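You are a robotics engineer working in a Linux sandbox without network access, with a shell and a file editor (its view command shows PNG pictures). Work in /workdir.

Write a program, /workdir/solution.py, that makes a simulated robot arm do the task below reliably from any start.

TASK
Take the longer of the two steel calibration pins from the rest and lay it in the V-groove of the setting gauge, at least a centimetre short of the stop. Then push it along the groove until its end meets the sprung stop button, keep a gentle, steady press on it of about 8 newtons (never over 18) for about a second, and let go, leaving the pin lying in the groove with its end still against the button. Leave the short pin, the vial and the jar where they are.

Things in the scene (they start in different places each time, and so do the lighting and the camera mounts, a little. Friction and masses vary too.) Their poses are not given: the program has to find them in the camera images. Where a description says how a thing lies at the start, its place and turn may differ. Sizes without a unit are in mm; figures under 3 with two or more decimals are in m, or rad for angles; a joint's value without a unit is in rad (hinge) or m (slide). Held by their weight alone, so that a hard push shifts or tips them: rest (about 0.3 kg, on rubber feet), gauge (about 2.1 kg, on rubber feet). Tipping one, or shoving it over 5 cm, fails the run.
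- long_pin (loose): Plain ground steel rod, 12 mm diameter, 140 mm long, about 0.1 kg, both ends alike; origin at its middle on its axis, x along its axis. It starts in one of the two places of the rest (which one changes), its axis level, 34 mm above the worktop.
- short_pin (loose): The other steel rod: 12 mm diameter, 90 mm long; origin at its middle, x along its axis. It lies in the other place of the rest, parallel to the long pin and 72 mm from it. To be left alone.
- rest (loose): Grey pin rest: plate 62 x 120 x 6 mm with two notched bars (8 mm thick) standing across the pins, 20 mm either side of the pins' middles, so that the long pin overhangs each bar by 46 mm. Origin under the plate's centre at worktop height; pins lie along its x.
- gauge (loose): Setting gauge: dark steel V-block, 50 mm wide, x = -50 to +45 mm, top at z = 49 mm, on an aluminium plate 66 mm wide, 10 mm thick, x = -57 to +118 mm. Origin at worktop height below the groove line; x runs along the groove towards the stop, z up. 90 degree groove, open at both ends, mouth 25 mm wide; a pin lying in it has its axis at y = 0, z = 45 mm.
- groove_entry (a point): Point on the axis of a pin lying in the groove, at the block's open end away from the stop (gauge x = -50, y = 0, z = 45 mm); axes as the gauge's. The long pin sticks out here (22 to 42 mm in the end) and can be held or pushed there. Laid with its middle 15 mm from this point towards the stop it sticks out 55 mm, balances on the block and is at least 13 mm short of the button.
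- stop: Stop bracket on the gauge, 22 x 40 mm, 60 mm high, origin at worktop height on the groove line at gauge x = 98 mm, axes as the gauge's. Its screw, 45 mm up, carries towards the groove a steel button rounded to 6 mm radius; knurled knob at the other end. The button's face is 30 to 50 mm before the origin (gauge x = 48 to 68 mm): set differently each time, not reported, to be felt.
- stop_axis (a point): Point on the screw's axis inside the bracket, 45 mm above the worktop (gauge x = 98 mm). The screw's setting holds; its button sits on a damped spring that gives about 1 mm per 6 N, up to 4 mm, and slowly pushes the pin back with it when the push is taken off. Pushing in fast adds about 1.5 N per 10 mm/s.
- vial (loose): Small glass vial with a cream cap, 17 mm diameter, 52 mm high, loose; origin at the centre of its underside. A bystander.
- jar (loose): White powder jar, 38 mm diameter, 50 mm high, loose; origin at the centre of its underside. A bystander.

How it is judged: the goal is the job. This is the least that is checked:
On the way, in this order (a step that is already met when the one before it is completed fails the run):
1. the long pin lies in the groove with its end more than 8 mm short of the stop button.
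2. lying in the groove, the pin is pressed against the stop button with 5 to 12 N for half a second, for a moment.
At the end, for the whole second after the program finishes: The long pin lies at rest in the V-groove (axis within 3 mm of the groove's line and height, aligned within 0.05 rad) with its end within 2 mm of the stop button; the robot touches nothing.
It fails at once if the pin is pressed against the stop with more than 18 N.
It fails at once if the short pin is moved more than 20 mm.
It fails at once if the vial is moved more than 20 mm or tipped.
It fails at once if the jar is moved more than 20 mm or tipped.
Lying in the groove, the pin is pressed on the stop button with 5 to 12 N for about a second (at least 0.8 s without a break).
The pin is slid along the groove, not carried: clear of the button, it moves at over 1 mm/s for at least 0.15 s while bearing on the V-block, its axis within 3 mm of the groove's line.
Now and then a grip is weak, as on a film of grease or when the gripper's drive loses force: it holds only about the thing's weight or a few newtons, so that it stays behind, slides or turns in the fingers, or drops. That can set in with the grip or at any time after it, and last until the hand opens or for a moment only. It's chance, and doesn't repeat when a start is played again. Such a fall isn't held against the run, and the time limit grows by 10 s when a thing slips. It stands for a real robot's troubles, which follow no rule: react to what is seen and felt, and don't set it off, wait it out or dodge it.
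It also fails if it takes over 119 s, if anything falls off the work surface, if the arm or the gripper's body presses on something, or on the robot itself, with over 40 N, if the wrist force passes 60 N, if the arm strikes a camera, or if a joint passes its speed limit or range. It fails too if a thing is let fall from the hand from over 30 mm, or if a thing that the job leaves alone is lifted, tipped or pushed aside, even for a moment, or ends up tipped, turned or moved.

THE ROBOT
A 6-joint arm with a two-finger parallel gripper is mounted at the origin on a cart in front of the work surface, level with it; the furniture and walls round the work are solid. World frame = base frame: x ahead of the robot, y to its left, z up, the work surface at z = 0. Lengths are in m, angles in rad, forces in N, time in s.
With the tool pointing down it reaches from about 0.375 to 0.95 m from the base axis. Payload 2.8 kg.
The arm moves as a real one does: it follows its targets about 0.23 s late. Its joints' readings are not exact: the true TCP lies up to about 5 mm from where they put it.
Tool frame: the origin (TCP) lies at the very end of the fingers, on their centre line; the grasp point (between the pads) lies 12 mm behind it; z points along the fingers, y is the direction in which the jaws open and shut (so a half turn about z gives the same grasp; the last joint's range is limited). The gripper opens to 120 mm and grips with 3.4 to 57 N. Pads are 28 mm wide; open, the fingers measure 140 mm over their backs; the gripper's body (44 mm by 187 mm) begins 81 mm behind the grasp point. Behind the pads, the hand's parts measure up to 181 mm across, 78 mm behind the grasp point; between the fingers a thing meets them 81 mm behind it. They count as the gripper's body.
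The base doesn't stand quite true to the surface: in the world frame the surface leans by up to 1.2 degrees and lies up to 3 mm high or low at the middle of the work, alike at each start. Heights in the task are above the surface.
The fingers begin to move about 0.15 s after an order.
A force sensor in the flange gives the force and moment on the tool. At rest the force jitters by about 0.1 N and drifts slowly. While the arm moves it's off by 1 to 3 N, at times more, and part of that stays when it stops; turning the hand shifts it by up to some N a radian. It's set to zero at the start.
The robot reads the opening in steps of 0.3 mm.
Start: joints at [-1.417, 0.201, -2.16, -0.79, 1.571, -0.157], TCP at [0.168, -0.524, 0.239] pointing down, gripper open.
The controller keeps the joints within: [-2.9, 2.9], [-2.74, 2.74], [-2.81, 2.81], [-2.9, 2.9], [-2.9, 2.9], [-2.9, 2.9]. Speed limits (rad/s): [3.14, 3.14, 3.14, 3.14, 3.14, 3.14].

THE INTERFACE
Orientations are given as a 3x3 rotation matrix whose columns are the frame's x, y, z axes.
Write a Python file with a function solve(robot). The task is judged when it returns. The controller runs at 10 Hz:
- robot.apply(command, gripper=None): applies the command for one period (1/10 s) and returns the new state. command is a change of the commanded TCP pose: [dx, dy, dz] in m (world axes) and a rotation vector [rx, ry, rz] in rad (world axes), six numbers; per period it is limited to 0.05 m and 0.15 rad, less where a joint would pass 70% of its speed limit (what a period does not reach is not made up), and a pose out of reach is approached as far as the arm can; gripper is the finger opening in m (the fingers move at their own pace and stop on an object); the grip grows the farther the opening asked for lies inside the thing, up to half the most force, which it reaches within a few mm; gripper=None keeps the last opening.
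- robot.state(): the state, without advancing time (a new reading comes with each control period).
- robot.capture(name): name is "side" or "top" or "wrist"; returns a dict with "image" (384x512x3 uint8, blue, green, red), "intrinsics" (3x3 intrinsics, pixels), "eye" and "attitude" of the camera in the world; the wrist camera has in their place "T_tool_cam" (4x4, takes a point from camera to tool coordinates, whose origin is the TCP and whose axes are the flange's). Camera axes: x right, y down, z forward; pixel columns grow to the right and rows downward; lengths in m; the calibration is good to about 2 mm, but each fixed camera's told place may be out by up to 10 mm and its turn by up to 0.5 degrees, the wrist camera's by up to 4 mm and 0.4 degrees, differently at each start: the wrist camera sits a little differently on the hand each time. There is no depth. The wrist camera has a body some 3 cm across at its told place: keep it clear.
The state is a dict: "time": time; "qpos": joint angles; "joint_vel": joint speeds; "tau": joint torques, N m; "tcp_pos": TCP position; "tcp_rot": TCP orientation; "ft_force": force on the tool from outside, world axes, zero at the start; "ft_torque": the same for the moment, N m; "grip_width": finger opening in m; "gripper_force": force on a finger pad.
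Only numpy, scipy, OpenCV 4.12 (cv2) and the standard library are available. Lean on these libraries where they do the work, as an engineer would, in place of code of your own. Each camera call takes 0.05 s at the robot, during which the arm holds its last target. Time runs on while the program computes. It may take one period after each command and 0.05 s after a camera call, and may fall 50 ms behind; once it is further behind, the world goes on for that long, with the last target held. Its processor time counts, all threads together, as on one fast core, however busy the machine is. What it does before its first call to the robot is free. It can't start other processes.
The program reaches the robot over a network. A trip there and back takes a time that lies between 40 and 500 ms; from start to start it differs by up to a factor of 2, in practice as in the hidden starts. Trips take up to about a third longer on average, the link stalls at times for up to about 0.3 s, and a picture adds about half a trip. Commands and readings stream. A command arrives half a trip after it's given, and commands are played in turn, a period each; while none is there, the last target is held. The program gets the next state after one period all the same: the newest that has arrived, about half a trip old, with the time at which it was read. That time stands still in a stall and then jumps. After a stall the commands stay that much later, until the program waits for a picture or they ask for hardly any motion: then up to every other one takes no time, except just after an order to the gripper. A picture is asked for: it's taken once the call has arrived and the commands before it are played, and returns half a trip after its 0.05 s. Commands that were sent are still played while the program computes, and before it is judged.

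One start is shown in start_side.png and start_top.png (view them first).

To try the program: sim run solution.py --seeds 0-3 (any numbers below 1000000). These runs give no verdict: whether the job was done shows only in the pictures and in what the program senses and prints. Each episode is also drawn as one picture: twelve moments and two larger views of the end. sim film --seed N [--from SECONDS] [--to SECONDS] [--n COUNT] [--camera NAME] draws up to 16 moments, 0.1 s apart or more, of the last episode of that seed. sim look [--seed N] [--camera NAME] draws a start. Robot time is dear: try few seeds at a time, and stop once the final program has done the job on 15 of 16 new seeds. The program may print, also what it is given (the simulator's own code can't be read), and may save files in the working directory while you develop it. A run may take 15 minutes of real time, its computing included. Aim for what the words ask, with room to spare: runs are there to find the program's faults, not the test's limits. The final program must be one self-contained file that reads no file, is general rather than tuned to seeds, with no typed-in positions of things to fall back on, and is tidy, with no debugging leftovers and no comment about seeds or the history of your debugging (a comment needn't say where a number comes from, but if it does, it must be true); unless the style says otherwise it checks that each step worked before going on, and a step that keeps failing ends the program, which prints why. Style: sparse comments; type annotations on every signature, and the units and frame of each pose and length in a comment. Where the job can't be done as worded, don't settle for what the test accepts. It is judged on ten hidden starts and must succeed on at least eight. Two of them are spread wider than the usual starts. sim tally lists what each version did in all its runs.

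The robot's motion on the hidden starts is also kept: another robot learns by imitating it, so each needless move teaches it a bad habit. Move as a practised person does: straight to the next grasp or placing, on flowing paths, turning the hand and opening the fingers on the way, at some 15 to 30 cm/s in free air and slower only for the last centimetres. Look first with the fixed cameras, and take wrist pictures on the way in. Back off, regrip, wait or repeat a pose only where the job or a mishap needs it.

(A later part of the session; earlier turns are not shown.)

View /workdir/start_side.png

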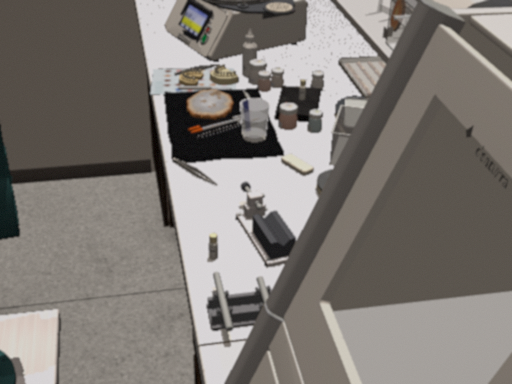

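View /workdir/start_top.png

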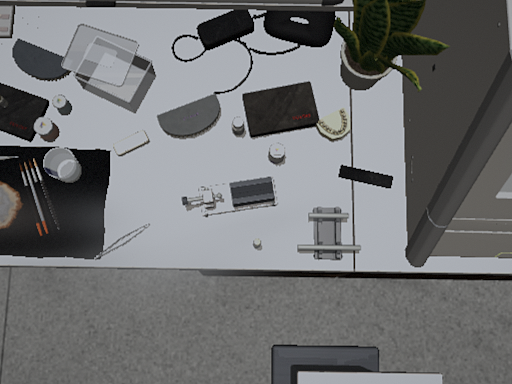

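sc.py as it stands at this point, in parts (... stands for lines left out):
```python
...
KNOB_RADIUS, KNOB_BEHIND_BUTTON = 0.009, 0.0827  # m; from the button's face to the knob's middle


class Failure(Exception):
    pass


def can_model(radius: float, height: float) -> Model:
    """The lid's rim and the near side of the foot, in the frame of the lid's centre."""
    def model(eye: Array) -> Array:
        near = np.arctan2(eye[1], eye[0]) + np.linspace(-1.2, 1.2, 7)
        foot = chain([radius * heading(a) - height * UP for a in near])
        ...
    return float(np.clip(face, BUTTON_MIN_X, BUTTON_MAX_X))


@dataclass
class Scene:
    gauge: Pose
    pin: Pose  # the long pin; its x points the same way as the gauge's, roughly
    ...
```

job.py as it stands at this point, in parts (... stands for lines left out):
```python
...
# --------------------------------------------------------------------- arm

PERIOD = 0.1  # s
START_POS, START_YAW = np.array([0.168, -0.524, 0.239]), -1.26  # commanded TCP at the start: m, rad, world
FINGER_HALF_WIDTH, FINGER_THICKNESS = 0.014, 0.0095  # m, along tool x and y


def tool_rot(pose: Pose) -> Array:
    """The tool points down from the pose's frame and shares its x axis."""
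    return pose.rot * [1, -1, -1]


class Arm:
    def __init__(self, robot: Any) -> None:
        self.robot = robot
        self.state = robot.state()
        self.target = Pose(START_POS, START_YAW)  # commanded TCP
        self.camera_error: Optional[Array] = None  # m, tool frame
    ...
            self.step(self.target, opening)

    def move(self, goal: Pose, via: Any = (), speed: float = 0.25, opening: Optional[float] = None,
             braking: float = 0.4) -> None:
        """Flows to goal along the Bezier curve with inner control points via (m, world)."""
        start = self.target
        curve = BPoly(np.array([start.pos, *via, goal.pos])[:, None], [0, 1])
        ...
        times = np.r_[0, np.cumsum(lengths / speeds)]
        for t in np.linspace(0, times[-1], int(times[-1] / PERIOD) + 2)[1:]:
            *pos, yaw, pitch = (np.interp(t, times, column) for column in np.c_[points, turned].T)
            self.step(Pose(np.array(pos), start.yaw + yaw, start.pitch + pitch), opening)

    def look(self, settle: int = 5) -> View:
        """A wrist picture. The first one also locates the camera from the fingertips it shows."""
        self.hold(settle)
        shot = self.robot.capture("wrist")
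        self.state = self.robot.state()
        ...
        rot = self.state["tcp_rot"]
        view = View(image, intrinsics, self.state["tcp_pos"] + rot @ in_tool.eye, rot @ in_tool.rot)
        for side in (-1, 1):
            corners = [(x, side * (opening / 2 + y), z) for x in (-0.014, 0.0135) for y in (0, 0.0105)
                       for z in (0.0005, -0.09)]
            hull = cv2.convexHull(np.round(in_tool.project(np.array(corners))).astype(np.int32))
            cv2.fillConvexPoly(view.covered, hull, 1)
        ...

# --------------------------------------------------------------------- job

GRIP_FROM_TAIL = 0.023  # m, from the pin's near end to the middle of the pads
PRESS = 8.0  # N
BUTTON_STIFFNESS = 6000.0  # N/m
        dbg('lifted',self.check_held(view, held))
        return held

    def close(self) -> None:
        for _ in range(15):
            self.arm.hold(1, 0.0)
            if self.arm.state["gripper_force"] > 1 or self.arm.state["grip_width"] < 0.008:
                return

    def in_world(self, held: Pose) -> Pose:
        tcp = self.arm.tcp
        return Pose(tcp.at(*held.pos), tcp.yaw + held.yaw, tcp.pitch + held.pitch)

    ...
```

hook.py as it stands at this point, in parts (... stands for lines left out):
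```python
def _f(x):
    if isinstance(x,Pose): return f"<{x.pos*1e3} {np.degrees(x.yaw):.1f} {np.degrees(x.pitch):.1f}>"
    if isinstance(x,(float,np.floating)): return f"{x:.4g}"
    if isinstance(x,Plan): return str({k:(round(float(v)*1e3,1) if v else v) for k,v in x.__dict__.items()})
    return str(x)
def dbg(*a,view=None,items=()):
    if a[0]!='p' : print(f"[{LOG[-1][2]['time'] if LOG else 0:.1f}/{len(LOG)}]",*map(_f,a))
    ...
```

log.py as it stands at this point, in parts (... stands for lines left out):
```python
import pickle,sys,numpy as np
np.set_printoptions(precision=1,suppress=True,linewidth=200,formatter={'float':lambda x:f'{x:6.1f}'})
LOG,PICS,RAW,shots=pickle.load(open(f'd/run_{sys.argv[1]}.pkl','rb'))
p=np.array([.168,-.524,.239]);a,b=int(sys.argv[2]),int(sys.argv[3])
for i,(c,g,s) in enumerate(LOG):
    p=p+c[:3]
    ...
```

```bash
cd /workdir; python - <<'E'
s=open('vis.py').read()
s=s.replace('''cell: float,
               count: int = 1) -> list[tuple[float, Pose]]:
        """Best scoring level poses''','''cell: float,
               count: int = 1, pitch: float = 0.0) -> list[tuple[float, Pose]]:
        """Best scoring poses''').replace('pose = Pose(centre, yaw)','pose = Pose(centre, yaw, pitch)').replace('float(yaws[turn[i, j]]))))','float(yaws[turn[i, j]]), pitch)))')
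s=s.replace('''        plane = self.colours(self.project(centre + np.stack([gx, gy, 0 * gx], axis=-1)))
        plane = cv2.GaussianBlur(np.log(plane + 30), (0, 0), 0.7)''','''        pixels = self.project(centre + np.stack([gx, gy, 0 * gx], axis=-1))
        plane = cv2.GaussianBlur(np.log(self.colours(pixels) + 30), (0, 0), 0.7)''')
s=s.replace('''        scores = []
        for cells''','''        field[~self.shows(pixels)] = 0
        scores = []
        for cells''')
s=s.replace('''        columns, rows = np.clip(np.round(pixels), 0, np.array(self.covered.shape[::-1]) - 1).astype(int).T
        seen = self.covered[rows, columns] == 0
''','''        seen = self.shows(pixels)
''')
s=s.replace('''    def colours(self''','''    def shows(self, pixels: Array) -> Array:
        index = np.clip(np.round(pixels), 0, np.array(self.covered.shape[::-1]) - 1).astype(int)
        return self.covered[index[..., 1], index[..., 0]] == 0

    def colours(self''').replace('len(points) >= 8','len(points) >= 4')
s=s.replace('''def shifted(''','''def pin_ends(eye: Array) -> Array:
    return pin_model(eye)[2:]


def shifted(''').replace('"""The model with its origin moved to offset (m) in a new frame."""','"""The model in a frame in which its origin lies at offset (m)."""')
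s=s.replace('''    offset = np.array([0, side * PIN_SPACING, 0])
    return lambda eye: np.concatenate([rod_edges(eye, LONG), rod_edges(eye - offset, SHORT) + offset])''','''    short = shifted(lambda eye: rod_edges(eye, SHORT), np.array([0, side * PIN_SPACING, 0]))
    return lambda eye: np.concatenate([pin_model(eye), short(eye)])''')
a=s.index('    def carry');b=s.index('    def local(');s=s[:a]+'''    def moved(self, x: float, y: float = 0.0, z: float = 0.0) -> Pose:
        """This pose shifted along its own axes, m."""
        return Pose(self.at(x, y, z), self.yaw, self.pitch)

'''+s[b:]
s=s.replace('    def moved(change','    def changed(change').replace('moved(change)','changed(change)').replace('moved(shift)','changed(shift)')
open('vis.py','w').write(s)

s=open('sc.py').read()
s=s.replace('''class Failure(Exception):
    pass
''','''class Failure(Exception):
    """The job cannot go on."""


class Mishap(Exception):
    """A step went wrong; the pin has to be found again."""
''')
a=s.index('@dataclass\nclass Scene')
s=s[:a]+'''def sheen(view: View, pin: Pose, half_length: float) -> float:
    """How much brighter a pin's crest is than the lines just beside it; a shadow scores below zero."""
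    xs = np.linspace(-half_length, half_length, 15)
    lines = np.array([[pin.at(x, y, z) for x in xs] for y, z in ((0, RADIUS), (-0.0075, 0), (0.0075, 0))])
    crest, left, right = np.log(view.colours(view.project(lines)).mean(2) + 10)
    return float(np.clip(crest - (left + right) / 2, -0.3, 0.3).mean())


def find_pins(view: View, guesses: list[tuple[float, Array]], reach: Any, yaws: Array, cell: float,
              slack: Any) -> tuple[float, float, Pose]:
    """The score, the short pin's side and the long pin's pose; guesses are sides with world positions (m)."""
    options = []
    for side, centre in guesses:
        model = rest_model(side)
        for score, pin in view.search(model, centre, reach, yaws, cell, 3):
            pin = fit([view], model, pin, slack)[1]
            shine = (sheen(view, pin, 0.042) + sheen(view, pin.moved(0, side * PIN_SPACING), 0.042)) / 2
            options.append((score + view.contrast(model, pin) + shine, score, side, pin))
    return max(options, key=lambda option: option[0])[1:]


def slide_to_ends(view: View, pin: Pose, reach: float) -> Pose:
    """Shifts the pin along its axis, by up to reach m, to where its ends are seen."""
    shifts = np.arange(-reach, reach + 1e-6, 0.0005)
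    return pin.moved(max(shifts, key=lambda x: view.contrast(pin_ends, pin.moved(x)) - 0.05 * abs(x) / reach))


@dataclass
class Scene:
    gauge: Pose  # origin as in the task
    rest: Pose  # origin as in the task; x points roughly the way of the gauge's
    side: float  # the short pin lies towards side * y of the rest
    cans: list[tuple[Array, float]]  # lid position in the gauge's frame and radius of each bystander, m
    button: Optional[float]  # gauge x of the button's face as judged by eye, m

    def place(self, side: float) -> Pose:
        """A pin's pose in one of the rest's two places."""
        return self.rest.moved(0, side * PIN_SPACING / 2, REST_AXIS_Z)

    def solids(self) -> list[tuple[Pose, Array, float]]:
        """What the fingers must miss: the middle of its top, its level half sizes and a rounding radius, m."""
        parts = [(self.gauge.moved(0.0305, 0, 0.010), (0.0875, 0.033), 0.0),
                 (self.gauge.moved(-0.0025, 0, 0.049), (0.0475, 0.025), 0.0),
                 (self.gauge.moved(0.104, 0, 0.060), (0.056, 0.020), 0.0),
                 (self.rest.moved(0, 0, 0.006), (0.031, 0.060), 0.0)]
        return [(top, np.array(half), radius) for top, half, radius in parts] + self.low_solids() + self.tall_solids()

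    def low_solids(self) -> list[tuple[Pose, Array, float]]:
        bars = [(self.rest.moved(x, 0, 0.038), np.array([0.004, 0.060]), 0.0) for x in (-0.02, 0.02)]
        return [*bars, (self.place(self.side).moved(0, 0, RADIUS), np.array([SHORT / 2 + 0.004, RADIUS]), 0.0)]

    def tall_solids(self) -> list[tuple[Pose, Array, float]]:
        return [(self.gauge.moved(*pos), np.zeros(2), radius) for pos, radius in self.cans]


def clearance(points: Array, solids: list[tuple[Pose, Array, float]]) -> float:
    """Least distance (m) from world points to the solids; zero or less inside one."""
    distances = []
    for top, half, radius in solids:
        local = top.local(points)
        beside = np.linalg.norm(np.maximum(np.abs(local[:, :2]) - half, 0), axis=1) - radius
        distances.append(np.maximum(beside, local[:, 2]).min())
    return float(min(distances))


def patch(frame: Pose, xs: tuple[float, float], half_width: float) -> Array:
    """World points (m) that fill a rectangle in the frame's x-y plane."""
    grid = np.meshgrid(np.linspace(*xs, 25), np.linspace(-half_width, half_width, 15), [0.0])
    return frame.pos + np.stack(grid, axis=-1).reshape(-1, 3) @ frame.rot.T


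def read_scene(view: View) -> Scene:
    """Finds everything in the top camera's picture."""
    slack = [0.005, 0.005, 0, 0.05, 0]
    turns = np.pi / 2 + np.arange(-1.4, 1.41, 0.07)
    score, gauge = view.search(gauge_model, BENCH_CENTRE, BENCH_REACH, turns, 0.003)[0]
    if score < 0.4:
        raise Failure("the gauge is not to be seen")
    gauge = fit([view], gauge_model, gauge, slack, (2, 1.5))[1]

    guesses = [(side, BENCH_CENTRE + REST_AXIS_Z * UP) for side in (-1.0, 1.0)]
    score, side, pin = find_pins(view, guesses, BENCH_REACH, turns, 0.003, slack)
    if score < 0.3:
        raise Failure("the rest with its two pins is not to be seen")
    rest = pin.moved(0, side * PIN_SPACING / 2, -REST_AXIS_Z)

    def taken(point: Array) -> bool:
        on_gauge = np.all(np.abs(gauge.local(point)[:2] - [0.05, 0]) < [0.115, 0.035])
        return bool(on_gauge or np.all(np.abs(rest.local(point)[:2]) < [0.062, 0.062]))

    cans = [(find_jar(view, taken), JAR_RADIUS)] + [(pos, VIAL_RADIUS) for pos in find_vials(view, taken)]
    return Scene(gauge, rest, side, [(gauge.local(pos), radius) for pos, radius in cans], guess_button(view, gauge))


def find_loose_pin(views: list[View], scene: Scene, near: Array, reach: float) -> Optional[Pose]:
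    """The long pin, lying or leaning anywhere within reach (m) of a world point, from two pictures."""
    ground = (scene.gauge.pos[2] + scene.rest.pos[2]) / 2
    lies = [(height, 0.0) for height in (RADIUS, REST_AXIS_Z, GROOVE_AXIS_Z + 0.004)]
    lies += [(RADIUS + LONG / 2 * np.sin(pitch), pitch) for pitch in (0.12, 0.26, 0.42)]
    short = scene.place(scene.side)
    options = []
    for height, pitch in lies:
        yaws = np.arange(0, 2 * np.pi if pitch else np.pi, 0.045)
        for _, pin in views[0].search(pin_model, np.r_[near[:2], ground + height], reach, yaws, 0.002, 5, pitch):
            pin = fit(views, pin_model, slide_to_ends(views[0], pin, 0.012), [0.004, 0.004, 0.008, 0.03, 0.1],
                      (4, 2.5))[1]
            support, pin = fit(views, pin_model, slide_to_ends(views[0], pin, 0.006),
                               [0.002, 0.002, 0.004, 0.02, 0.05], (2, 1.5))
            lowest = pin.pos[2] - LONG / 2 * abs(np.sin(pin.pitch)) - ground
            is_short = all(np.linalg.norm(short.local(pin.at(x))[1:]) < 0.008 for x in (-0.03, 0.03))
            if lowest > 0 and not is_short and all(view.shows(view.project(pin.pos)) for view in views[:1]):
                merit = np.mean([view.contrast(pin_model, pin) + view.contrast(pin_ends, pin)
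                                 + 0.5 * sheen(view, pin, 0.06) for view in views])
                options.append((support + merit, pin))
    options.sort(key=lambda option: -option[0])
    dbg('loose',*[x for o in options[:4] for x in o],view=views[0],items=[(pin_model,o[1]) for o in options[:1]])
    return options[0][1] if options and options[0][0] > 1.05 else None
'''
open('sc.py','w').write(s)

s=open('job.py').read()
s=s.replace('''START_POS, START_YAW = np.array([0.168, -0.524, 0.239]), -1.26  # commanded TCP at the start: m, rad, world''','''START_POS, START_YAW = np.array([0.1683, -0.5237, 0.2386]), -1.26  # commanded TCP at the start: m, rad, world''')
a=s.index('def tool_rot');b=s.index('class Arm');s=s[:a]+s[b:]
s=s.replace('class Arm:\n','class Arm:\n    """Poses of the hand have the TCP as origin, the tool\'s x axis, and z up the fingers."""\n\n')
s=s.replace('''             braking: float = 0.4) -> None:
        """Flows to goal along the Bezier curve with inner control points via (m, world)."""''','''             braking: float = 0.35, stop: Optional[Callable[[], bool]] = None) -> bool:
        """Flows to goal along the Bezier curve with inner control points via (m, world).

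        speed is in m/s and braking in m/s^2. Returns False if stop cut the move short.
        """''')
s=s.replace('''start.pitch + pitch), opening)
''','''start.pitch + pitch), opening)
            if stop is not None and stop():
                return False
        return True
''')
s=s.replace('''    def look(self''','''    def close(self) -> None:
        """Shuts the fingers and returns when they have stopped."""
        for _ in range(20):
            self.hold(1, 0.0)
            if self.state["gripper_force"] > 1 or self.state["grip_width"] < 0.008:
                return

    def look(self''')
s=s.replace('''            corners = [(x, side * (opening / 2 + y), z) for x in (-0.014, 0.0135) for y in (0, 0.0105)
                       for z in (0.0005, -0.09)]''','''            corners = [(x, side * (opening / 2 + y), z) for x in (-0.014, 0.0125) for y in (0, 0.0105)
                       for z in (0, -0.09)]''')
s=s.replace('''        return view
''','''        view.covered[-28:] = 1
        return view
''')
a=s.index('GRIP_FROM_TAIL =')
s=s[:a]+'''GAP = 0.013  # m left between the laid pin and the button
CARRY_Z = 0.082  # m, height of the carried pin's axis above the worktop
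OPEN_TO_PICK, OPEN_TO_RELEASE = 0.027, 0.018  # m
SHALLOW, DEEP = 0.0045, 0.012  # m from the pin's axis down to the fingertips
MAX_DROOP = 0.3  # rad; a pin that hangs less steeply is levelled by the groove as it is laid
PRESS = 8.0  # N
BUTTON_STIFFNESS = 5500.0  # N/m, the button's spring and the hand together
SENSOR_LEVER = 0.19  # m from the force sensor down to the fingertips
ATTEMPTS, LAST_ATTEMPT_TIME = 5, 95.0  # s


@dataclass
class Grip:
    from_tail: float  # m from the pin's near end to the middle of the pads
    depth: float  # m from the pin's axis down to the fingertips
    droop: float = 0.0  # rad by which the pin's far end hangs


class Job:
    def __init__(self, robot: Any) -> None:
        shot = robot.capture("top")
        self.scene = read_scene(View(shot["image"], shot["intrinsics"], shot["eye"], shot["attitude"]))
        self.arm = Arm(robot)
        self.laid = False  # the pin has been seen in the groove, well short of the button
        dbg('scene',self.scene.gauge,self.scene.rest,self.scene.side,self.scene.button)

    def run(self) -> None:
        pin = self.reach_rest()
        for attempt in range(ATTEMPTS):
            try:
                if attempt:
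                    pin = self.find_pin()
                if not self.ready_to_push(pin):
                    self.laid = False
                    pin = self.lay(self.pick(pin))
                self.check_result(self.push(pin))
                return
            except Mishap as mishap:
                print(f"Mishap: {mishap}.")
                if self.arm.state["time"] > LAST_ATTEMPT_TIME:
                    break
        self.arm.hold(4, OPEN_TO_RELEASE)
        self.arm.move(Pose(self.arm.target.pos + 0.05 * UP, self.arm.target.yaw))
        raise Failure("the job kept going wrong")

    # ---- finding the pin

    def reach_rest(self) -> Pose:
        """Swings over to the rest and measures the long pin from close by."""
        arm, scene = self.arm, self.scene
        hover = scene.place(-scene.side).moved(-0.035, 0, 0.055)
        # The curve keeps in front of the tall machine to the right of the work.
        via = [(0.29, -0.33, 0.28), (0.40, -0.16, 0.31), (0.38, -0.02, 0.32), (0.39, 0.10, 0.29),
               hover.pos + 0.12 * UP]
        arm.move(hover, via, speed=0.28, opening=0.07)
        view = arm.look()
        guesses = [(side, scene.place(-side).pos) for side in (-1.0, 1.0)]
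        slack = [0.003, 0.003, 0.004, 0.03, 0]
        yaws = scene.rest.yaw + np.arange(-0.08, 0.081, 0.02)
        _, scene.side, pin = find_pins(view, guesses, 0.033, yaws, 0.0015, slack)
        rest = pin.moved(0, scene.side * PIN_SPACING / 2, -REST_AXIS_Z)
        pin = fit([view], pair_model(scene.side), pin, slack)[1]
        support, pin = fit([view], pin_model, slide_to_ends(view, pin, 0.010), [0.002, 0.002, 0.0005, 0.01, 0],
                           (2, 1.5))
        dbg('pin',support,pin,scene.side,(rest.pos-scene.rest.pos)*1e3,view=view,items=[(pin_model,pin)])
        if support < 0.4:
            raise Failure("the long pin is not where the top camera showed it")
        scene.gauge = Pose(scene.gauge.pos + (rest.pos - scene.rest.pos) * [1, 1, 0], scene.gauge.yaw)
        scene.rest = rest
        return pin

    def find_pin(self) -> Pose:
        """Looks for the pin from two places above, then measures it from close by."""
        arm, scene = self.arm, self.scene
        between = (scene.gauge.pos + scene.rest.pos) / 2
        for near, height, reach in ((arm.target.at(0.04), 0.16, 0.15), (between, 0.27, 0.27)):
            views = []
            x, y = np.clip(near[0], 0.46, 0.68), max(near[1], 0.10)
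            for offset in (-0.04, 0.04):
                lookout = Pose(np.array([x + offset, y, height]), scene.gauge.yaw)
                if arm.target.pos[2] < 0.06:
                    arm.move(Pose(arm.target.pos + 0.04 * UP, arm.target.yaw, arm.target.pitch), braking=2.0)
                arm.move(lookout, [np.r_[arm.target.pos[:2], height]], opening=0.12)
                views.append(arm.look())
            pin = find_loose_pin(views, scene, near, reach)
            if pin is not None:
                break
        else:
            raise Failure("the pin is nowhere to be seen")
        self.measure_gauge(views[1], 0.015)
        if self.groove_offset(pin) is not None:
            return pin if np.cos(pin.yaw - scene.gauge.yaw) > 0 else Pose(pin.pos, pin.yaw + np.pi)
        pin = self.choose_grip(pin)[0]
        hover = Pose(np.r_[pin.at(-0.03)[:2], max(pin.pos[2] + 0.06, 0.085)], pin.yaw)
        arm.move(hover, opening=0.07)
        views.append(arm.look())
        pin = fit(views[2:], pin_model, slide_to_ends(views[2], pin, 0.006), [0.003, 0.003, 0, 0.02, 0], (6, 3))[1]
        support, pin = fit(views, pin_model, pin, [0.002, 0.002, 0.003, 0.02, 0.04])
        pin = fit(views[2:], pin_model, pin, [0.002, 0.002, 0.0005, 0.02, 0])[1]
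        dbg('found',support,pin,view=views[2],items=[(pin_model,pin)])
        if support < 0.35:
            raise Mishap("what looked like the pin is something else")
        return pin

    def measure_gauge(self, view: View, reach: float) -> bool:
        """Corrects the gauge's pose, thought to be within reach m, if the picture shows the block well."""
        gauge = self.scene.gauge
        found = view.search(block_model, gauge.pos, reach, gauge.yaw + np.arange(-0.06, 0.061, 0.015), 0.0015, 4)
        fits = [fit([view], block_model, pose, [0.003, 0.003, 0.004, 0.02, 0], (4, 2, 1.5)) for _, pose in found]
        support, seen = max(fits, key=lambda f: f[0] + view.contrast(block_model, f[1]))
        dbg('gauge',support,seen,gauge.local(seen.pos)*1e3,np.array([f[0] for f in fits])*10,view=view,items=[(block_model,seen)])
        good = support > 0.65 and view.shows(view.project(seen.at(ENTRY_X + 0.015, 0.025, 0.049)))
        if good:
            self.scene.gauge = seen
        return bool(good)

    def groove_offset(self, pin: Pose) -> Optional[float]:
        """How far (m) the pin sticks out of the groove's entry; None unless it lies in the groove."""
        ends = self.scene.gauge.local(np.array([pin.at(-LONG / 2), pin.at(LONG / 2)]))
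        if np.abs(ends[:, 1]).max() > 0.003 or np.abs(ends[:, 2] - GROOVE_AXIS_Z).max() > 0.006:
            return None
        return float(ENTRY_X - ends[:, 0].min())

    def final_stick_out(self) -> float:
        """The length (m) of pin beyond the entry once it meets the button, at the most."""
        return LONG - ((self.scene.button or BUTTON_MIN_X) - ENTRY_X)

    def ready_to_push(self, pin: Pose) -> bool:
        stick_out = self.groove_offset(pin)
        return stick_out is not None and (self.laid or stick_out > self.final_stick_out() + 0.010)

    # ---- picking

    def stick_out(self, grip: Grip) -> float:
        """The length (m) of pin to leave beyond the entry when laying it."""
        return max(self.final_stick_out() + GAP, grip.from_tail + FINGER_HALF_WIDTH + 0.003)

    def behind_entry(self, length: float, depth: float) -> Array:
        """World points (m) that opened fingertips, depth below the pin's axis, sweep behind the groove."""
        frame = self.scene.gauge.moved(ENTRY_X, 0, GROOVE_AXIS_Z - depth)
        return patch(frame, (-length, 0), OPEN_TO_RELEASE / 2 + FINGER_THICKNESS)

    def choose_grip(self, pin: Pose) -> tuple[Pose, Grip]:
        """The pin's pose with the end to be gripped at -x, and a grip there that leaves the fingers room."""
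        scene = self.scene
        bearing = np.arctan2(pin.pos[1], pin.pos[0])
        ways = [Pose(pin.pos, bearing + wrap(pin.yaw + turn - bearing), pin.pitch * np.cos(turn))
                for turn in (0, np.pi)]
        ways = sorted((way for way in ways if abs(way.yaw - bearing) < 2.6),
                      key=lambda way: abs(way.yaw - scene.gauge.yaw))
        underside = pin.pos[2] - LONG / 2 * abs(np.sin(pin.pitch)) - RADIUS
        on_bench = underside < scene.rest.pos[2] + 0.015
        options = []
        for way, from_tail, depth in product(ways, (0.023, 0.016, 0.032, 0.008), (DEEP, SHALLOW)):
            grip = Grip(from_tail, depth)
            tips = patch(way.moved(from_tail - LONG / 2, 0, -depth), (-FINGER_HALF_WIDTH, FINGER_HALF_WIDTH),
                         OPEN_TO_PICK / 2 + FINGER_THICKNESS)
            laying = self.behind_entry(self.stick_out(grip), depth)
            if on_bench and tips[:, 2].min() < underside + 0.001:
                continue
            if depth == DEEP and clearance(laying, scene.low_solids()) < 0.005:
                continue
            options.append((min(clearance(tips, scene.solids()), 0.003), way, grip))
        room, way, grip = max(options, key=lambda option: option[0], default=(0.0, pin, None))
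        if room <= 0:
            raise Failure("the pin lies where it cannot be gripped without knocking something")
        return way, grip

    def pick(self, pin: Pose) -> Grip:
        arm = self.arm
        pin, grip = self.choose_grip(pin)
        grasp = pin.moved(grip.from_tail - LONG / 2, 0, -grip.depth)
        dbg('grip',grip.from_tail,grip.depth)
        arm.move(grasp, [np.r_[grasp.pos[:2], (grasp.pos[2] + 2 * arm.target.pos[2]) / 3]],
                 opening=OPEN_TO_PICK, braking=0.15)
        arm.hold(2)
        arm.close()
        if not 0.009 < arm.state["grip_width"] < 0.014:
            arm.hold(4, OPEN_TO_PICK)
            raise Mishap("the fingers did not close on the pin")
        top = max(CARRY_Z - grip.depth, grasp.pos[2] + 0.03)
        arm.move(Pose(np.r_[grasp.pos[:2], top], grasp.yaw))
        return self.check_grip(arm.look(0), grip, grasp)

    def grip_is_weak(self) -> bool:
        return self.arm.state["gripper_force"] < 10 or self.arm.state["grip_width"] < 0.009

    def seen_grip(self, view: View, grip: Grip) -> tuple[float, Grip]:
        """How the pin sits between the fingers, with the share of its outline that was found."""
        view = view.seen_from(self.arm.tcp)
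        model = shifted(pin_model, np.array([LONG / 2 - grip.from_tail, 0, 0]))
        guesses = [Pose((grip.depth - sink) * UP, 0.0, -droop)
                   for sink in (0, 0.003, 0.007) for droop in np.arange(0, 1.5, 0.06)]
        guess = max(guesses, key=lambda pose: view.contrast(model, pose) + 0.05 * pose.pitch)
        support, seen = fit([view], model, guess, [0.0002, 0.0005, 0.003, 0.005, 0.1])
        dbg('held',support,seen,view.contrast(model,seen),self.arm.state['gripper_force'],view=view,items=[(model,seen)])
        return support, Grip(grip.from_tail, min(seen.pos[2], grip.depth), max(-seen.pitch, 0.0))

    def check_grip(self, view: View, grip: Grip, put_back: Optional[Pose] = None) -> Grip:
        """The grip as it now is. A pin that is not safely held is set down, at put_back if given."""
        arm = self.arm
        if arm.state["grip_width"] < 0.009:
            arm.hold(1, OPEN_TO_PICK)
            raise Mishap("the pin slipped out of the fingers")
        support, seen = self.seen_grip(view, grip)
        if support > 0.4 and seen.droop < MAX_DROOP and seen.depth > 0.002 and not self.grip_is_weak():
            return seen
        self.set_down(seen, put_back)
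        raise Mishap("the pin turned in a weak grip and was set down")

    def set_down(self, grip: Grip, put_back: Optional[Pose]) -> None:
        """Lowers the pin to where it came from, or else on to what lies below, and lets go."""
        arm, scene = self.arm, self.scene
        if put_back is None:
            put_back = arm.target
            while put_back.pos[2] > scene.rest.pos[2] + 0.010:
                lower = put_back.moved(0, 0, -0.002)
                tips = patch(lower, (-grip.from_tail, FINGER_HALF_WIDTH), OPEN_TO_RELEASE / 2 + FINGER_THICKNESS)
                body = patch(lower.moved(0, 0, grip.depth - RADIUS), (0, 0.04), RADIUS)
                if clearance(np.r_[tips, body], scene.solids()) < 0.004:
                    break
                put_back = lower
        else:
            put_back = put_back.moved(0, 0, 0.003)
        arm.move(put_back, speed=0.08, braking=0.1)
        arm.hold(2)
        arm.hold(4, OPEN_TO_RELEASE)

    # ---- laying

    def lay(self, grip: Grip) -> Pose:
        """Carries the pin to the groove and leaves it there; returns where it should now lie."""
        arm, scene = self.arm, self.scene
        tail_x = ENTRY_X - self.stick_out(grip)

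        def above_seat(height: float) -> Pose:
            return scene.gauge.moved(tail_x + grip.from_tail, 0, GROOVE_AXIS_Z - grip.depth + height)

        while True:
            hang = (LONG - grip.from_tail) * np.sin(grip.droop)
            hover = above_seat(0.028 + hang)
            via = [arm.target.pos + (0.015 + 1.5 * hang) * UP, hover.pos + 0.03 * UP]
            if arm.move(hover, via, stop=self.grip_is_weak):
                break
            grip = self.check_grip(arm.look(2), grip)
        view = arm.look()
        gauge_seen = self.measure_gauge(view, 0.02)
        if arm.state["grip_width"] < 0.009:
            arm.hold(1, OPEN_TO_PICK)
            raise Mishap("the pin slipped out of the fingers")
        if not gauge_seen:
            raise Failure("the groove is not where the top camera showed it")
        _, seen = self.seen_grip(view, grip)
        if seen.droop > 0.5:
            self.set_down(seen, None)
            raise Mishap("the pin swung down short of the groove and was set down")
        # Against the dark block the pin looks lower than it is, so only its near end is trusted for the height.
        ends = shifted(pin_ends, np.array([LONG / 2 - grip.from_tail, 0, 0]))
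        _, tail = fit([view.seen_from(arm.tcp)], ends, Pose(grip.depth * UP, 0.0, -grip.droop),
                      [0, 0.0005, 0.005, 0, 0], (6, 3))
        dbg('tail',grip.depth*1e3,tail.pos*1e3)
        grip.depth = min(grip.depth, tail.pos[2])
        arm.move(above_seat(0.001), [above_seat(0.015).pos], braking=0.07)
        arm.hold(2)
        arm.hold(3, OPEN_TO_RELEASE)
        return scene.gauge.moved(tail_x + LONG / 2, 0, GROOVE_AXIS_Z)

    # ---- pushing

    def push(self, pin: Pose) -> float:
        """Slides the laid pin against the button and presses; returns the gauge x (m) of the button as felt."""
        arm, scene, gauge = self.arm, self.scene, self.scene.gauge
        stick_out = ENTRY_X - gauge.local(pin.pos)[0] + LONG / 2
        swept = stick_out + 0.003 + 2 * FINGER_HALF_WIDTH
        # The shut fingers push from behind; where a bystander is in their way, they hold the pin's end instead.
        holding = clearance(self.behind_entry(swept, SHALLOW), scene.tall_solids()) < 0.003
        if holding:
            shortest = self.final_stick_out() if scene.button else LONG - (BUTTON_MAX_X - ENTRY_X)
            overlap = min(shortest - 0.005, stick_out - 0.006)
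            low = clearance(self.behind_entry(stick_out + 0.01, DEEP), scene.low_solids()) < 0.005
            depth = SHALLOW if low else 0.008
        else:
            overlap = -0.003
            depth = 0.002 if clearance(self.behind_entry(swept, DEEP), scene.low_solids()) < 0.005 else 0.004

        def fingers_at(x: float) -> Pose:
            """The pose that puts the fingers' leading side at gauge x (m)."""
            return gauge.moved(x - FINGER_HALF_WIDTH, 0, GROOVE_AXIS_Z - depth)

        x = ENTRY_X - stick_out + overlap
        start = fingers_at(x)
        rise = max(arm.target.pos[2] - start.pos[2], 0.0 if holding else 0.006)
        arm.move(start, [start.pos + rise * UP], opening=OPEN_TO_RELEASE)
        arm.hold(3)
        arm.hold(1, 0.0)
        view = arm.look(1)
        self.measure_gauge(view, 0.003)
        gauge = Pose(gauge.at(gauge.local(scene.gauge.pos)[0]), gauge.yaw)
        scene.gauge = gauge
        support, seen = fit([view], pin_model, slide_to_ends(view, pin, 0.008), [0.001, 0.001, 0.0001, 0.01, 0],
                            (2, 1.5))
        seen_out = self.groove_offset(seen)
        dbg('laid',holding,depth,support,pin.local(seen.pos)*1e3,stick_out,seen_out,view=view,items=[(pin_model,seen)])
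        if support < 0.4 or seen_out is None:
            self.let_go(holding)
            raise Mishap("the pin does not lie in the groove")
        if not self.laid and seen_out < self.final_stick_out() + 0.009:
            self.let_go(holding)
            raise Mishap("the pin lies too close to the button")
        self.laid = True
        x = gauge.local(start.pos)[0] + FINGER_HALF_WIDTH
        for _ in range(10):
            if arm.state["gripper_force"] > 1 or arm.state["grip_width"] < 0.003:
                break
            arm.hold(1)
        if (arm.state["grip_width"] > 0.008) != holding:
            self.let_go(True)
            raise Mishap("the pin's end is not where it was left")

        nose = ENTRY_X - seen_out + LONG - x if holding else LONG  # m from the fingers' leading side
        limit = BUTTON_MAX_X - nose + 0.005
        if scene.button:
            limit = min(limit, scene.button - nose + 0.009)
        if holding:
            limit = min(limit, ENTRY_X - 0.0005)
        try:
            touch = self.press(fingers_at, x, (scene.button or BUTTON_MIN_X) - nose, limit)
        finally:
            self.let_go(holding)
        return touch + nose

    def press(self, fingers_at: Callable[[float], Pose], x: float, expected: float, limit: float) -> float:
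        """Advances from x until the button is felt, then keeps the press; returns where it was met.

        All are gauge x of the fingers' leading side, m. The arm sticks when it is reversed, so the target
        only creeps forward, and never so far ahead of the arm that the delay could make the press too hard.
        """
        arm, gauge = self.arm, self.scene.gauge

        def reading() -> Array:
            """Position, and the resisting force (N) as the sensor's force and as its steadier moment give it."""
            return np.array([gauge.local(arm.state["tcp_pos"])[0] + FINGER_HALF_WIDTH,
                             -arm.state["ft_force"] @ gauge.rot[:, 0],
                             arm.state["ft_torque"] @ gauge.rot[:, 1] / SENSOR_LEVER])

        creep_from = expected - 0.0015
        sliding = [reading()]
        while True:
            if x < creep_from - 0.0005:
                x += PERIOD * min(3.0 * (creep_from - x) + 0.001, 0.02)
            else:
                x += np.clip(sliding[-1][0] + 0.0012 - x, 0.00005, 0.00022)
            if x > limit:
                raise Mishap("the button was not felt")
            arm.step(fingers_at(x))
            now = reading()
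            zero = np.median(sliding[-8:-2] or sliding, axis=0) * [0, 1, 1]
            where, force, by_moment = now - zero
            near = where > creep_from - 0.002
            if (near and by_moment > 1.1 and force > 0.5) or min(force, by_moment) > 3.5:
                break
            sliding.append(now)
        dbg('touch',(where-by_moment/5500-expected)*1e3,force,by_moment,(x-where)*1e3)

        trail, since = [where], None
        for _ in range(70):
            where, force, by_moment = reading() - zero
            force = (force + by_moment) / 2
            trail.append(where)
            still = len(trail) > 3 and np.ptp(trail[-3:]) < 0.00004
            wanted = where + (PRESS - force) / BUTTON_STIFFNESS
            if force > 11.5:
                x -= 0.0003
            elif force < PRESS - 0.7:
                x += np.clip(wanted - x, 0.00006 if still else 0.0, 0.0002)
            if x > limit + 0.001:
                raise Mishap("the pin gave way instead of pressing the button")
            arm.step(fingers_at(x))
            dbg('p',arm.state['time'],round((where-expected)*1e3,2),round(force,1),round(by_moment,1),round((x-expected)*1e3,2),round(arm.state['ft_force'][2],1))
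            if not 6.5 < force < 11:
                since = None
            elif since is None:
                since = arm.state["time"]
            elif arm.state["time"] - since > 0.65:
                dbg('pressed',force,by_moment,(where-expected)*1e3,len(trail))
                return where - force / BUTTON_STIFFNESS
        raise Mishap("the press did not settle")

    def let_go(self, holding: bool) -> None:
        """Eases the press off along the groove, so that the pin is free before the hand rises."""
        arm = self.arm
        if holding:
            arm.move(arm.target.moved(-0.002), opening=OPEN_TO_RELEASE, braking=0.02)
        else:
            arm.move(arm.target.moved(-0.007), speed=0.015, braking=0.3)

    def check_result(self, button: float) -> None:
        """Withdraws, and checks that the pin's end lies at the button, felt at gauge x = button m."""
        arm = self.arm
        start = arm.target
        arm.move(start.moved(0.045, 0, 0.085), [start.at(-0.006, 0, 0.02), start.at(-0.006, 0, 0.06)])
        view = arm.look(4)
        self.measure_gauge(view, 0.004)
        pin = self.scene.gauge.moved(button - LONG / 2, 0, GROOVE_AXIS_Z)
        support, seen = fit([view], pin_model, slide_to_ends(view, pin, 0.005), [0.001, 0.001, 0.0001, 0.01, 0],
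                            (2, 1.5))
        dbg('final',support,button,pin.local(seen.pos)*1e3,view.contrast(pin_ends,seen),view=view,items=[(pin_model,seen)])
        if support < 0.4 or self.groove_offset(seen) is None or pin.local(seen.pos)[0] < -0.003:
            raise Mishap("the pin did not stay against the button")


def solve(robot: Any) -> None:
    try:
        Job(robot).run()
        print("Done: the pin lies in the groove against the button.")
    except Failure as failure:
        print(f"Stopped: {failure}.")
'''
open('job.py','w').write(s)
s=open('vis.py').read().replace('from typing','from itertools import product\nfrom typing');open('vis.py','w').write(s)
s=open('hook.py').read();a=s.index('    if isinstance(x,Plan)');b=s.index('    return str(x)');open('hook.py','w').write(s[:a]+s[b:])
E
sed -i 's/\[.168,-.524,.239\]/[.1683,-.5237,.2386]/' log.py; python build.py; sim run dbg.py --seeds 10-13
```

```text
seed 10: ran (99.4 s, 10.7 s of it while the program computed)
  peaks (forces smoothed over 0.04 s; joint_speed as a share of its limit): {'wrist_N': 9.26, 'joint_speed': 0.33}
  printed:
    [0.0/0] scene <[541.1 366.1   0. ] 79.4 0.0> <[502.3 177.6   0. ] 108.5 0.0> -1 0.058
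    [5.8/46] fingers 0.9254 [-1.3 -2.3  1.7]
    [5.8/46] pin 0.7876 <[473.6 160.8  32.4] 108.4 0.0> -1 [ 5.8 -6.6 -1.4]
    [5.8/46] grip 0.023 0.012
    [9.6/74] held 0.759 <[-0.   0.  12.1] 0.1 0.9> 0.4536 28.5
    [12.2/92] gauge 0.8811 <[545.8 362.   -0.1] 77.5 0.0> [ 2.3  1.5 -0.1] [8.8 7.9 7.6 7.4]
    [12.2/92] held 0.9786 <[ 0.  -0.  11.1] -0.2 -3.4> 0.5731 28.5
    [12.2/92] tail 12 [ 0.   0.3 12.1]
    [15.7/119] gauge 0.8283 <[544.9 359.2  -0.8] 77.6 0.0> [-3.   0.2 -0.8] [8.2 2.6 6.7 8.3]
    [15.7/119] laid False 0.004 0.8084 [-0.3 -0.  -0. ] 0.045 0.04231
    [22.6/179] touch 4.325 0.7755 1.217 1.112
    [27.2/225] pressed 7.183 7.611 5.809 47
    [29.1/244] gauge 0.916 <[545.4 361.9   0.6] 77.6 0.0> [2.7 0.3 0.7] [9.2 6.4 4.1 4.9]
    [29.1/244] final 0.9535 0.0625 [-3.9 -0.1 -0. ] 0.1141
    Mishap: the pin did not stay against the button.
    [33.4/271] loose 1.731 <[542.1 349.7  44. ] 77.6 0.1> 1.728 <[542.1 349.7  44. ] 77.6 0.0> 1.725 <[542.1 349.7  44. ] 77.6 0.0> 1.725 <[542.1 349.7  44. ] 77.6 0.0>
    [33.4/271] gauge 0.8967 <[544.7 361.6   0.4] 77.7 0.0> [-0.4  0.6 -0.2] [9.  7.3 4.3 6.3]
    [39.2/289] gauge 0.9238 <[545.  360.9  -1.3] 77.6 0.0> [-0.6 -0.4 -1.7] [9.2 6.9 7.1 2.2]
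    [39.2/289] laid False 0.004 0.8224 [-0.1 -0.7 -0. ] 0.03219 0.0316
    [45.0/338] touch 2.531 0.6575 1.309 1.171
    [50.0/389] pressed 8.067 8.686 4.249 52
    [52.0/408] gauge 0.904 <[545.4 361.8   0.5] 77.6 0.0> [ 1.  -0.7  0.1] [9.  6.7 3.7 2.2]
    [52.0/408] final 0.9258 0.06078 [-3.2 -0.  -0. ] 0.1579
    Mishap: the pin did not stay against the button.
    [56.3/435] loose 1.778 <[542.1 349.7  44.1] 77.6 0.0> 1.776 <[542.1 349.7  44.1] 77.6 0.1> 1.775 <[542.1 349.7  44.1] 77.6 0.0> 1.775 <[542.1 349.7  44.1] 77.6 0.1>
    [56.3/435] gauge 0.8967 <[544.7 361.5   0.1] 77.8 0.0> [-0.5  0.7 -0.4] [9.  7.3 6.1 6.8]
    [61.7/453] gauge 0.9234 <[545.  360.9  -1.4] 77.6 0.0> [-0.5 -0.5 -1.5] [9.2 6.  7.1 2.2]
    [61.7/453] laid False 0.004 0.8388 [ 0.  -0.4 -0. ] 0.03213 0.0316
    [67.5/502] touch 2.556 0.9263 1.19 1.118
    [71.5/542] pressed 6.855 7.094 4.129 41
    [73.4/561] gauge 0.912 <[545.5 361.9   0.6] 77.6 0.0> [ 1.1 -0.7  0.5] [9.1 6.8 3.7 2.5]
    [73.4/561] final 0.9419 0.06088 [-3.3 -0.  -0. ] 0.1482
    Mishap: the pin did not stay against the button.
    [77.7/588] loose 1.787 <[542.1 349.6  44.2] 77.6 0.1> 1.78 <[542.1 349.8  44.2] 77.6 0.1> 1.761 <[542.1 349.8  44.2] 77.6 0.1> 1.761 <[542.1 349.9  44.2] 77.6 0.1>
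    [77.7/588] gauge 0.8638 <[544.6 361.5  -0.1] 77.8 0.0> [-0.6  0.7 -0.7] [8.6 6.8 6.  6. ]
    [83.4/606] gauge 0.9196 <[545.  360.9  -1.4] 77.6 0.0> [-0.4 -0.5 -1.3] [9.2 7.  7.1 2.5]
    [83.4/606] laid False 0.004 0.8431 [ 0.1 -0.3 -0. ] 0.03208 0.03156
    [89.2/656] touch 2.554 1.067 1.363 1.15
    [93.7/701] pressed 7.951 8.397 4.23 46
    [95.6/720] gauge 0.908 <[545.4 361.9   0.6] 77.5 0.0> [ 1.  -0.7  0.7] [9.1 6.6 3.5 2.3]
    [95.6/720] final 0.9572 0.06079 [-3.1 -0.1 -0. ] 0.1523
    Mishap: the pin did not stay against the button.
    Stopped: the job kept going wrong.
    d/run_6230000.pkl
seed 11: ran (66.46 s, 13.32 s of it while the program computed)
  peaks (forces smoothed over 0.04 s; joint_speed as a share of its limit): {'wrist_N': 5.27, 'joint_speed': 0.31}
  printed:
    [0.0/0] scene <[470.3 310.8   0. ] 75.6 0.0> <[567.8 142.5   0. ] 91.0 0.0> -1 0.05086
    [5.5/44] fingers 0.8358 [-2.1  1.5  0.6]
    [5.5/44] pin 0.9085 <[549.  138.   31.6] 90.6 0.0> -1 [17.2 -2.3 -2.5]
    [5.5/44] grip 0.023 0.012
    [9.2/72] held 0.946 <[-0.   0.1 11.2] 0.1 0.3> 0.5916 28.49
    [11.8/90] gauge 0.9297 <[486.2 310.   -0.9] 73.3 0.0> [ 1.1  1.6 -0.9] [9.3 2.6 7.7 7.5]
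    [11.8/90] held 0.8163 <[-0.  -0.4  9. ] -0.7 -7.9> 0.5509 28.49
    [11.8/90] tail 11.16 [ 0.   0.1 11.1]
    [14.8/112] gauge 0.9601 <[486.  308.6  -0.6] 73.2 0.0> [-1.4 -0.2  0.3] [9.6 7.7 8.  8. ]
    [14.8/112] laid True 0.008 0.7896 [-2.1 -0.3 -0. ] 0.05214 0.05279
    Mishap: the button was not felt.
    [24.2/190] loose 1.606 <[481.7 291.9  45.2] 73.2 -0.8> 1.602 <[481.7 291.9  45.2] 73.2 -0.8> 1.254 <[370.3 259.9   2.7] 89.9 -0.7> 1.232 <[370.2 246.2   2.1] 89.4 1.4>
    [24.2/190] gauge 0.8102 <[486.8 310.    0.2] 73.4 0.0> [ 1.6 -0.6  1.1] [8.1 5.6 6.4 6.7]
    [29.6/207] gauge 0.9153 <[485.3 310.3  -0.9] 73.3 0.0> [-0.1  1.6 -1.1] [9.2 3.2 6.8 6.8]
    [29.6/207] laid True 0.008 0.236 [ 0.7 -0.1 -0. ] 0.03879 0.03796
    Mishap: the pin does not lie in the groove.
    [35.1/246] loose 1.671 <[481.7 291.7  45.2] 73.2 -0.8> 1.669 <[481.8 291.8  45.2] 73.2 -0.9> 1.249 <[370.1 246.5   1.9] 89.3 1.6> 1.242 <[370.  241.8   1.6] 89.2 1.8>
    [35.1/246] gauge 0.8945 <[486.9 310.2   1.3] 73.3 0.0> [ 0.3 -0.1  1.1] [8.9 8.9 5.8 6.5]
    [40.5/263] gauge 0.8661 <[485.4 310.5  -1.1] 73.3 0.0> [-0.2  1.6 -2.4] [8.7 2.7 6.7 6.7]
    [40.5/263] laid True 0.008 0.2941 [ 1.1 -0.2 -0. ] 0.03919 0.03789
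    Mishap: the pin does not lie in the groove.
    [46.0/302] loose 1.685 <[481.8 291.8  45. ] 73.2 -0.8> 1.683 <[481.8 291.8  45.1] 73.2 -0.8> 1.682 <[481.8 291.7  45. ] 73.2 -0.8> 1.349 <[482.1 291.7  43.6] 74.1 3.9>
    [46.0/302] gauge 0.8704 <[486.8 310.1   0.7] 73.5 0.0> [ 0.1  0.1 -0.7] [8.7 5.8 6.5 6.6]
    [51.4/319] gauge 0.8525 <[485.4 310.5  -1.1] 73.3 0.0> [-0.1  1.4 -1.7] [8.5 3.1 6.7 6.7]
    [51.4/319] laid True 0.008 0.3913 [ 0.6 -0.2 -0. ] 0.03903 0.03835
    Mishap: the pin does not lie in the groove.
    [56.9/358] loose 1.716 <[481.7 291.6  45.4] 73.1 -1.2> 1.715 <[481.8 291.8  45.4] 73.1 -1.3> 1.711 <[481.8 291.8  45.4] 73.1 -1.3> 1.34 <[482.2 292.   43.7] 73.9 2.8>
    [56.9/358] gauge 0.8532 <[487.1 310.2   1.4] 73.3 0.0> [ 0.2 -0.2  0.7] [8.4 8.5 5.8 6.6]
    [62.3/375] gauge 0.847 <[485.4 310.5  -1.1] 73.3 0.0> [-0.2  1.7 -2.5] [8.5 2.8 6.9 6.9]
    [62.3/375] laid True 0.008 0.3742 [ 0.7  0.  -0. ] 0.03935 0.03842
    Mishap: the pin does not lie in the groove.
    Stopped: the job kept going wrong.
    d/run_6210342.pkl
seed 12: ran (111.74 s, 13.32 s of it while the program computed)
  peaks (forces smoothed over 0.04 s; joint_speed as a share of its limit): {'wrist_N': 15.29, 'joint_speed': 0.35}
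  printed:
    [0.0/0] scene <[428.9 315.3   0. ] 80.1 0.0> <[537.6 136.    0. ] 114.8 0.0> -1 0.05563
    [5.7/46] fingers 0.8913 [ 2.2 -0.1 -2.1]
    [5.7/46] pin 0.8484 <[512.6 111.   32.3] 114.0 0.0> -1 [ 7.1 -9.1 -1.4]
    [5.7/46] grip 0.023 0.012
    [9.5/74] held 0.8221 <[-0.   0.1 12. ] -0.1 0.5> 0.5031 28.5
    [12.2/93] gauge 0.7739 <[430.9 310.9  10.9] 78.4 0.0> [ 3.8  5.9 10.9] [7.7 2.8 7.5 6.3]
    [12.2/93] held 0.986 <[-0.  -0.  11.2] -0.3 -2.7> 0.6469 28.5
    [12.2/93] tail 11.96 [ 0.   0.1 12. ]
    [15.3/114] gauge 0.8282 <[430.3 312.3  15.3] 78.4 0.0> [1.2 0.8 4.4] [5.8 8.3 4.1 4.1]
    [15.3/114] laid True 0.008 0.2079 [-0.2 -0.3  0. ] 0.04737 0.04884
    Mishap: the pin does not lie in the groove.
    [20.8/152] loose 1.982 <[426.3 277.2  47.7] 78.3 0.1> 1.979 <[426.3 277.2  47.7] 78.3 0.1> 1.979 <[426.3 277.2  47.7] 78.3 0.1> 1.979 <[426.3 277.2  47.7] 78.3 0.1>
    [20.8/152] gauge 0.9491 <[431.8 307.8   0.7] 78.4 0.0> [ -4.1  -1.5 -10.2] [9.5 7.6 5.3 4.8]
    [26.4/170] gauge 0.937 <[432.7 306.9   0.3] 78.4 0.0> [-0.7 -1.1 -0.4] [9.4 7.7 3.9 3.9]
    [26.4/170] laid True 0.008 0.7138 [ 0.5 -0.1 -0. ] 0.05107 0.04984
    Mishap: the button was not felt.
    [47.0/358] loose 1.863 <[429.2 292.8  47.8] 78.4 0.2> 1.863 <[429.2 292.9  47.8] 78.4 0.2> 1.86 <[429.2 292.9  47.8] 78.4 0.2> 1.498 <[436.  326.3  47.6] 78.5 0.1>
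    [47.0/358] gauge 0.8708 <[431.3 307.7  -0.5] 78.3 0.0> [ 0.5  0.5 -1.2] [8.7 7.1 7.7 7.4]
    [52.6/376] gauge 0.9486 <[432.6 307.    0.4] 78.4 0.0> [-0.4 -1.4  0.9] [9.5 8.  4.5 3.8]
    [52.6/376] laid True 0.008 0.701 [ 0.7 -0.3 -0. ] 0.03498 0.03386
    [58.0/421] touch 0.5445 1.206 1.136 3.027
    Mishap: the press did not settle.
    [69.8/530] loose 1.813 <[429.3 293.1  47.7] 78.4 0.2> 1.808 <[429.3 293.2  47.7] 78.4 0.1> 1.803 <[429.3 293.2  47.7] 78.4 0.1> 1.803 <[429.3 293.2  47.7] 78.4 0.1>
    [69.8/530] gauge 0.7933 <[431.  307.9  -1.6] 78.4 0.0> [ 0.6  0.3 -1.1] [7.9 7.6 8.2 5.3]
    [75.3/548] gauge 0.9422 <[432.6 307.    0.5] 78.4 0.0> [-0.6 -1.7  2.1] [9.4 7.8 4.7 3.4]
    [75.3/548] laid True 0.008 0.7097 [ 0.5 -0.3 -0. ] 0.03484 0.03376
    [81.5/601] touch 0.6198 0.7268 1.106 3.423
    Mishap: the pin gave way instead of pressing the button.
    [92.0/698] loose 1.78 <[429.4 293.1  48.2] 78.4 0.1> 1.778 <[429.4 293.1  48.2] 78.4 0.1> 1.775 <[429.4 293.1  48.2] 78.4 0.1> 1.754 <[429.4 293.2  48.2] 78.4 0.1>
    [92.0/698] gauge 0.8029 <[431.  307.9  -1.7] 78.4 0.0> [ 0.5 -0.  -0.1] [8.  7.7 7.7 5.6]
    [97.7/716] gauge 0.9422 <[432.5 307.1   0.4] 78.4 0.0> [-0.5 -1.6  2.1] [9.4 7.7 4.6 3.7]
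    [97.7/716] laid True 0.008 0.6752 [ 0.9  0.4 -0. ] 0.03477 0.03341
    [101.3/743] touch 0.9331 0.9042 1.103 2.228
    Mishap: the press did not settle.
    Stopped: the job kept going wrong.
    d/run_6243941.pkl
seed 13: ran (70.52 s, 7.31 s of it while the program computed)
  peaks (forces smoothed over 0.04 s; joint_speed as a share of its limit): {'wrist_N': 8.44, 'joint_speed': 0.27}
  printed:
    [0.0/0] scene <[539.7 371.    0. ] 80.9 0.0> <[539.7 204.3   0. ] 93.2 0.0> -1 0.05137
    [5.7/45] fingers 0.8824 [ 1.1  2.3 -1.9]
    [5.7/45] pin 0.9231 <[500.5 195.6  32.9] 92.3 0.0> -1 [-3.2 -6.4 -1. ]
    [5.7/45] grip 0.023 0.012
    [9.5/73] held 0.7778 <[ 0.  -0.3  5.9] 0.3 1.5> 0.4799 28.48
    [12.0/90] gauge 0.888 <[534.1 365.1   0.3] 81.3 0.0> [0.1 2.4 0.3] [8.9 7.5 7.8 6.1]
    [12.0/90] held 0.9576 <[ 0.  -0.3  7.7] -0.0 -2.1> 0.5882 28.48
    [12.0/90] tail 5.944 [ 0.  -0.   8.2]
    [15.6/117] gauge 0.9133 <[534.  364.3  -0.2] 81.2 0.0> [-0.8 -0.  -0.5] [9.1 9.1 6.1 8.1]
    [15.6/117] laid False 0.004 0.9172 [-0.1 -0.  -0. ] 0.05163 0.0509
    [20.2/155] touch 0.4966 1.351 1.173 1.141
    [24.7/200] pressed 7.297 7.402 1.979 46
    [26.6/219] gauge 0.8915 <[534.6 365.5   1.9] 81.2 0.0> [ 1.3 -0.4  1.6] [8.9 6.3 7.4 3.7]
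    [26.6/219] final 0.9806 0.05203 [-3.3 -0.1 -0. ] 0.1483
    Mishap: the pin did not stay against the button.
    [31.1/246] loose 1.943 <[530.9 344.3  44.4] 81.3 0.3> 1.942 <[530.9 344.3  44.4] 81.3 0.3> 1.939 <[530.9 344.3  44.4] 81.3 0.3> 1.933 <[530.9 344.3  44.4] 81.3 0.3>
    [31.1/246] gauge 0.8326 <[534.3 365.8   1.4] 81.5 0.0> [ 0.2  0.3 -0.5] [8.3 7.4 6.5 4.3]
    [36.7/264] gauge 0.934 <[533.7 364.4  -0.7] 81.2 0.0> [-1.5  0.4 -2.1] [8.6 2.2 9.3 6.8]
    [36.7/264] laid False 0.004 0.8154 [ 0.5  0.3 -0. ] 0.04176 0.03976
    [41.1/300] touch 0.3773 0.8049 1.37 1.123
    [45.9/347] pressed 7.416 7.787 1.891 48
    [47.8/366] gauge 0.8867 <[534.6 365.5   1.7] 81.2 0.0> [ 1.2 -0.3  0.3] [8.9 6.3 5.9 3.8]
    [47.8/366] final 0.9115 0.05192 [-3.1 -0.1 -0. ] 0.1719
    Mishap: the pin did not stay against the button.
    [52.1/393] loose 1.942 <[531.  344.5  44.6] 81.3 0.2> 1.941 <[531.  344.5  44.6] 81.3 0.2> 1.939 <[531.  344.5  44.6] 81.3 0.2> 1.939 <[531.  344.5  44.6] 81.3 0.2>
    [52.1/393] gauge 0.8211 <[534.3 365.5   0.8] 81.3 0.0> [-0.   0.2 -0.9] [8.2 6.3 7.3 4.4]
    [57.5/411] gauge 0.9192 <[533.7 364.4  -0.7] 81.3 0.0> [-1.3  0.5 -1.5] [8.3 9.2 6.6 8.3]
    [57.5/411] laid False 0.004 0.9264 [ 0.4  0.1 -0. ] 0.04131 0.03965
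    [62.0/447] touch 0.4197 1.126 1.333 1.119
    [66.2/489] pressed 7.241 7.68 1.839 43
    [68.1/508] gauge 0.907 <[534.6 365.5   1.7] 81.2 0.0> [ 1.3 -0.2  1. ] [9.1 6.1 3.4 2.2]
    [68.1/508] final 0.9042 0.0519 [-2.4 -0.1 -0. ] 0.2287
    Done: the pin lies in the groove against the button.
    d/run_6206751.pkl
seed 10 drawn, picture: /workdir/pics/film_17_10.png
seed 11 drawn, picture: /workdir/pics/film_17_11.png
seed 12 drawn, picture: /workdir/pics/film_17_12.png
seed 13 drawn, picture: /workdir/pics/film_17_13.png
4 run
```

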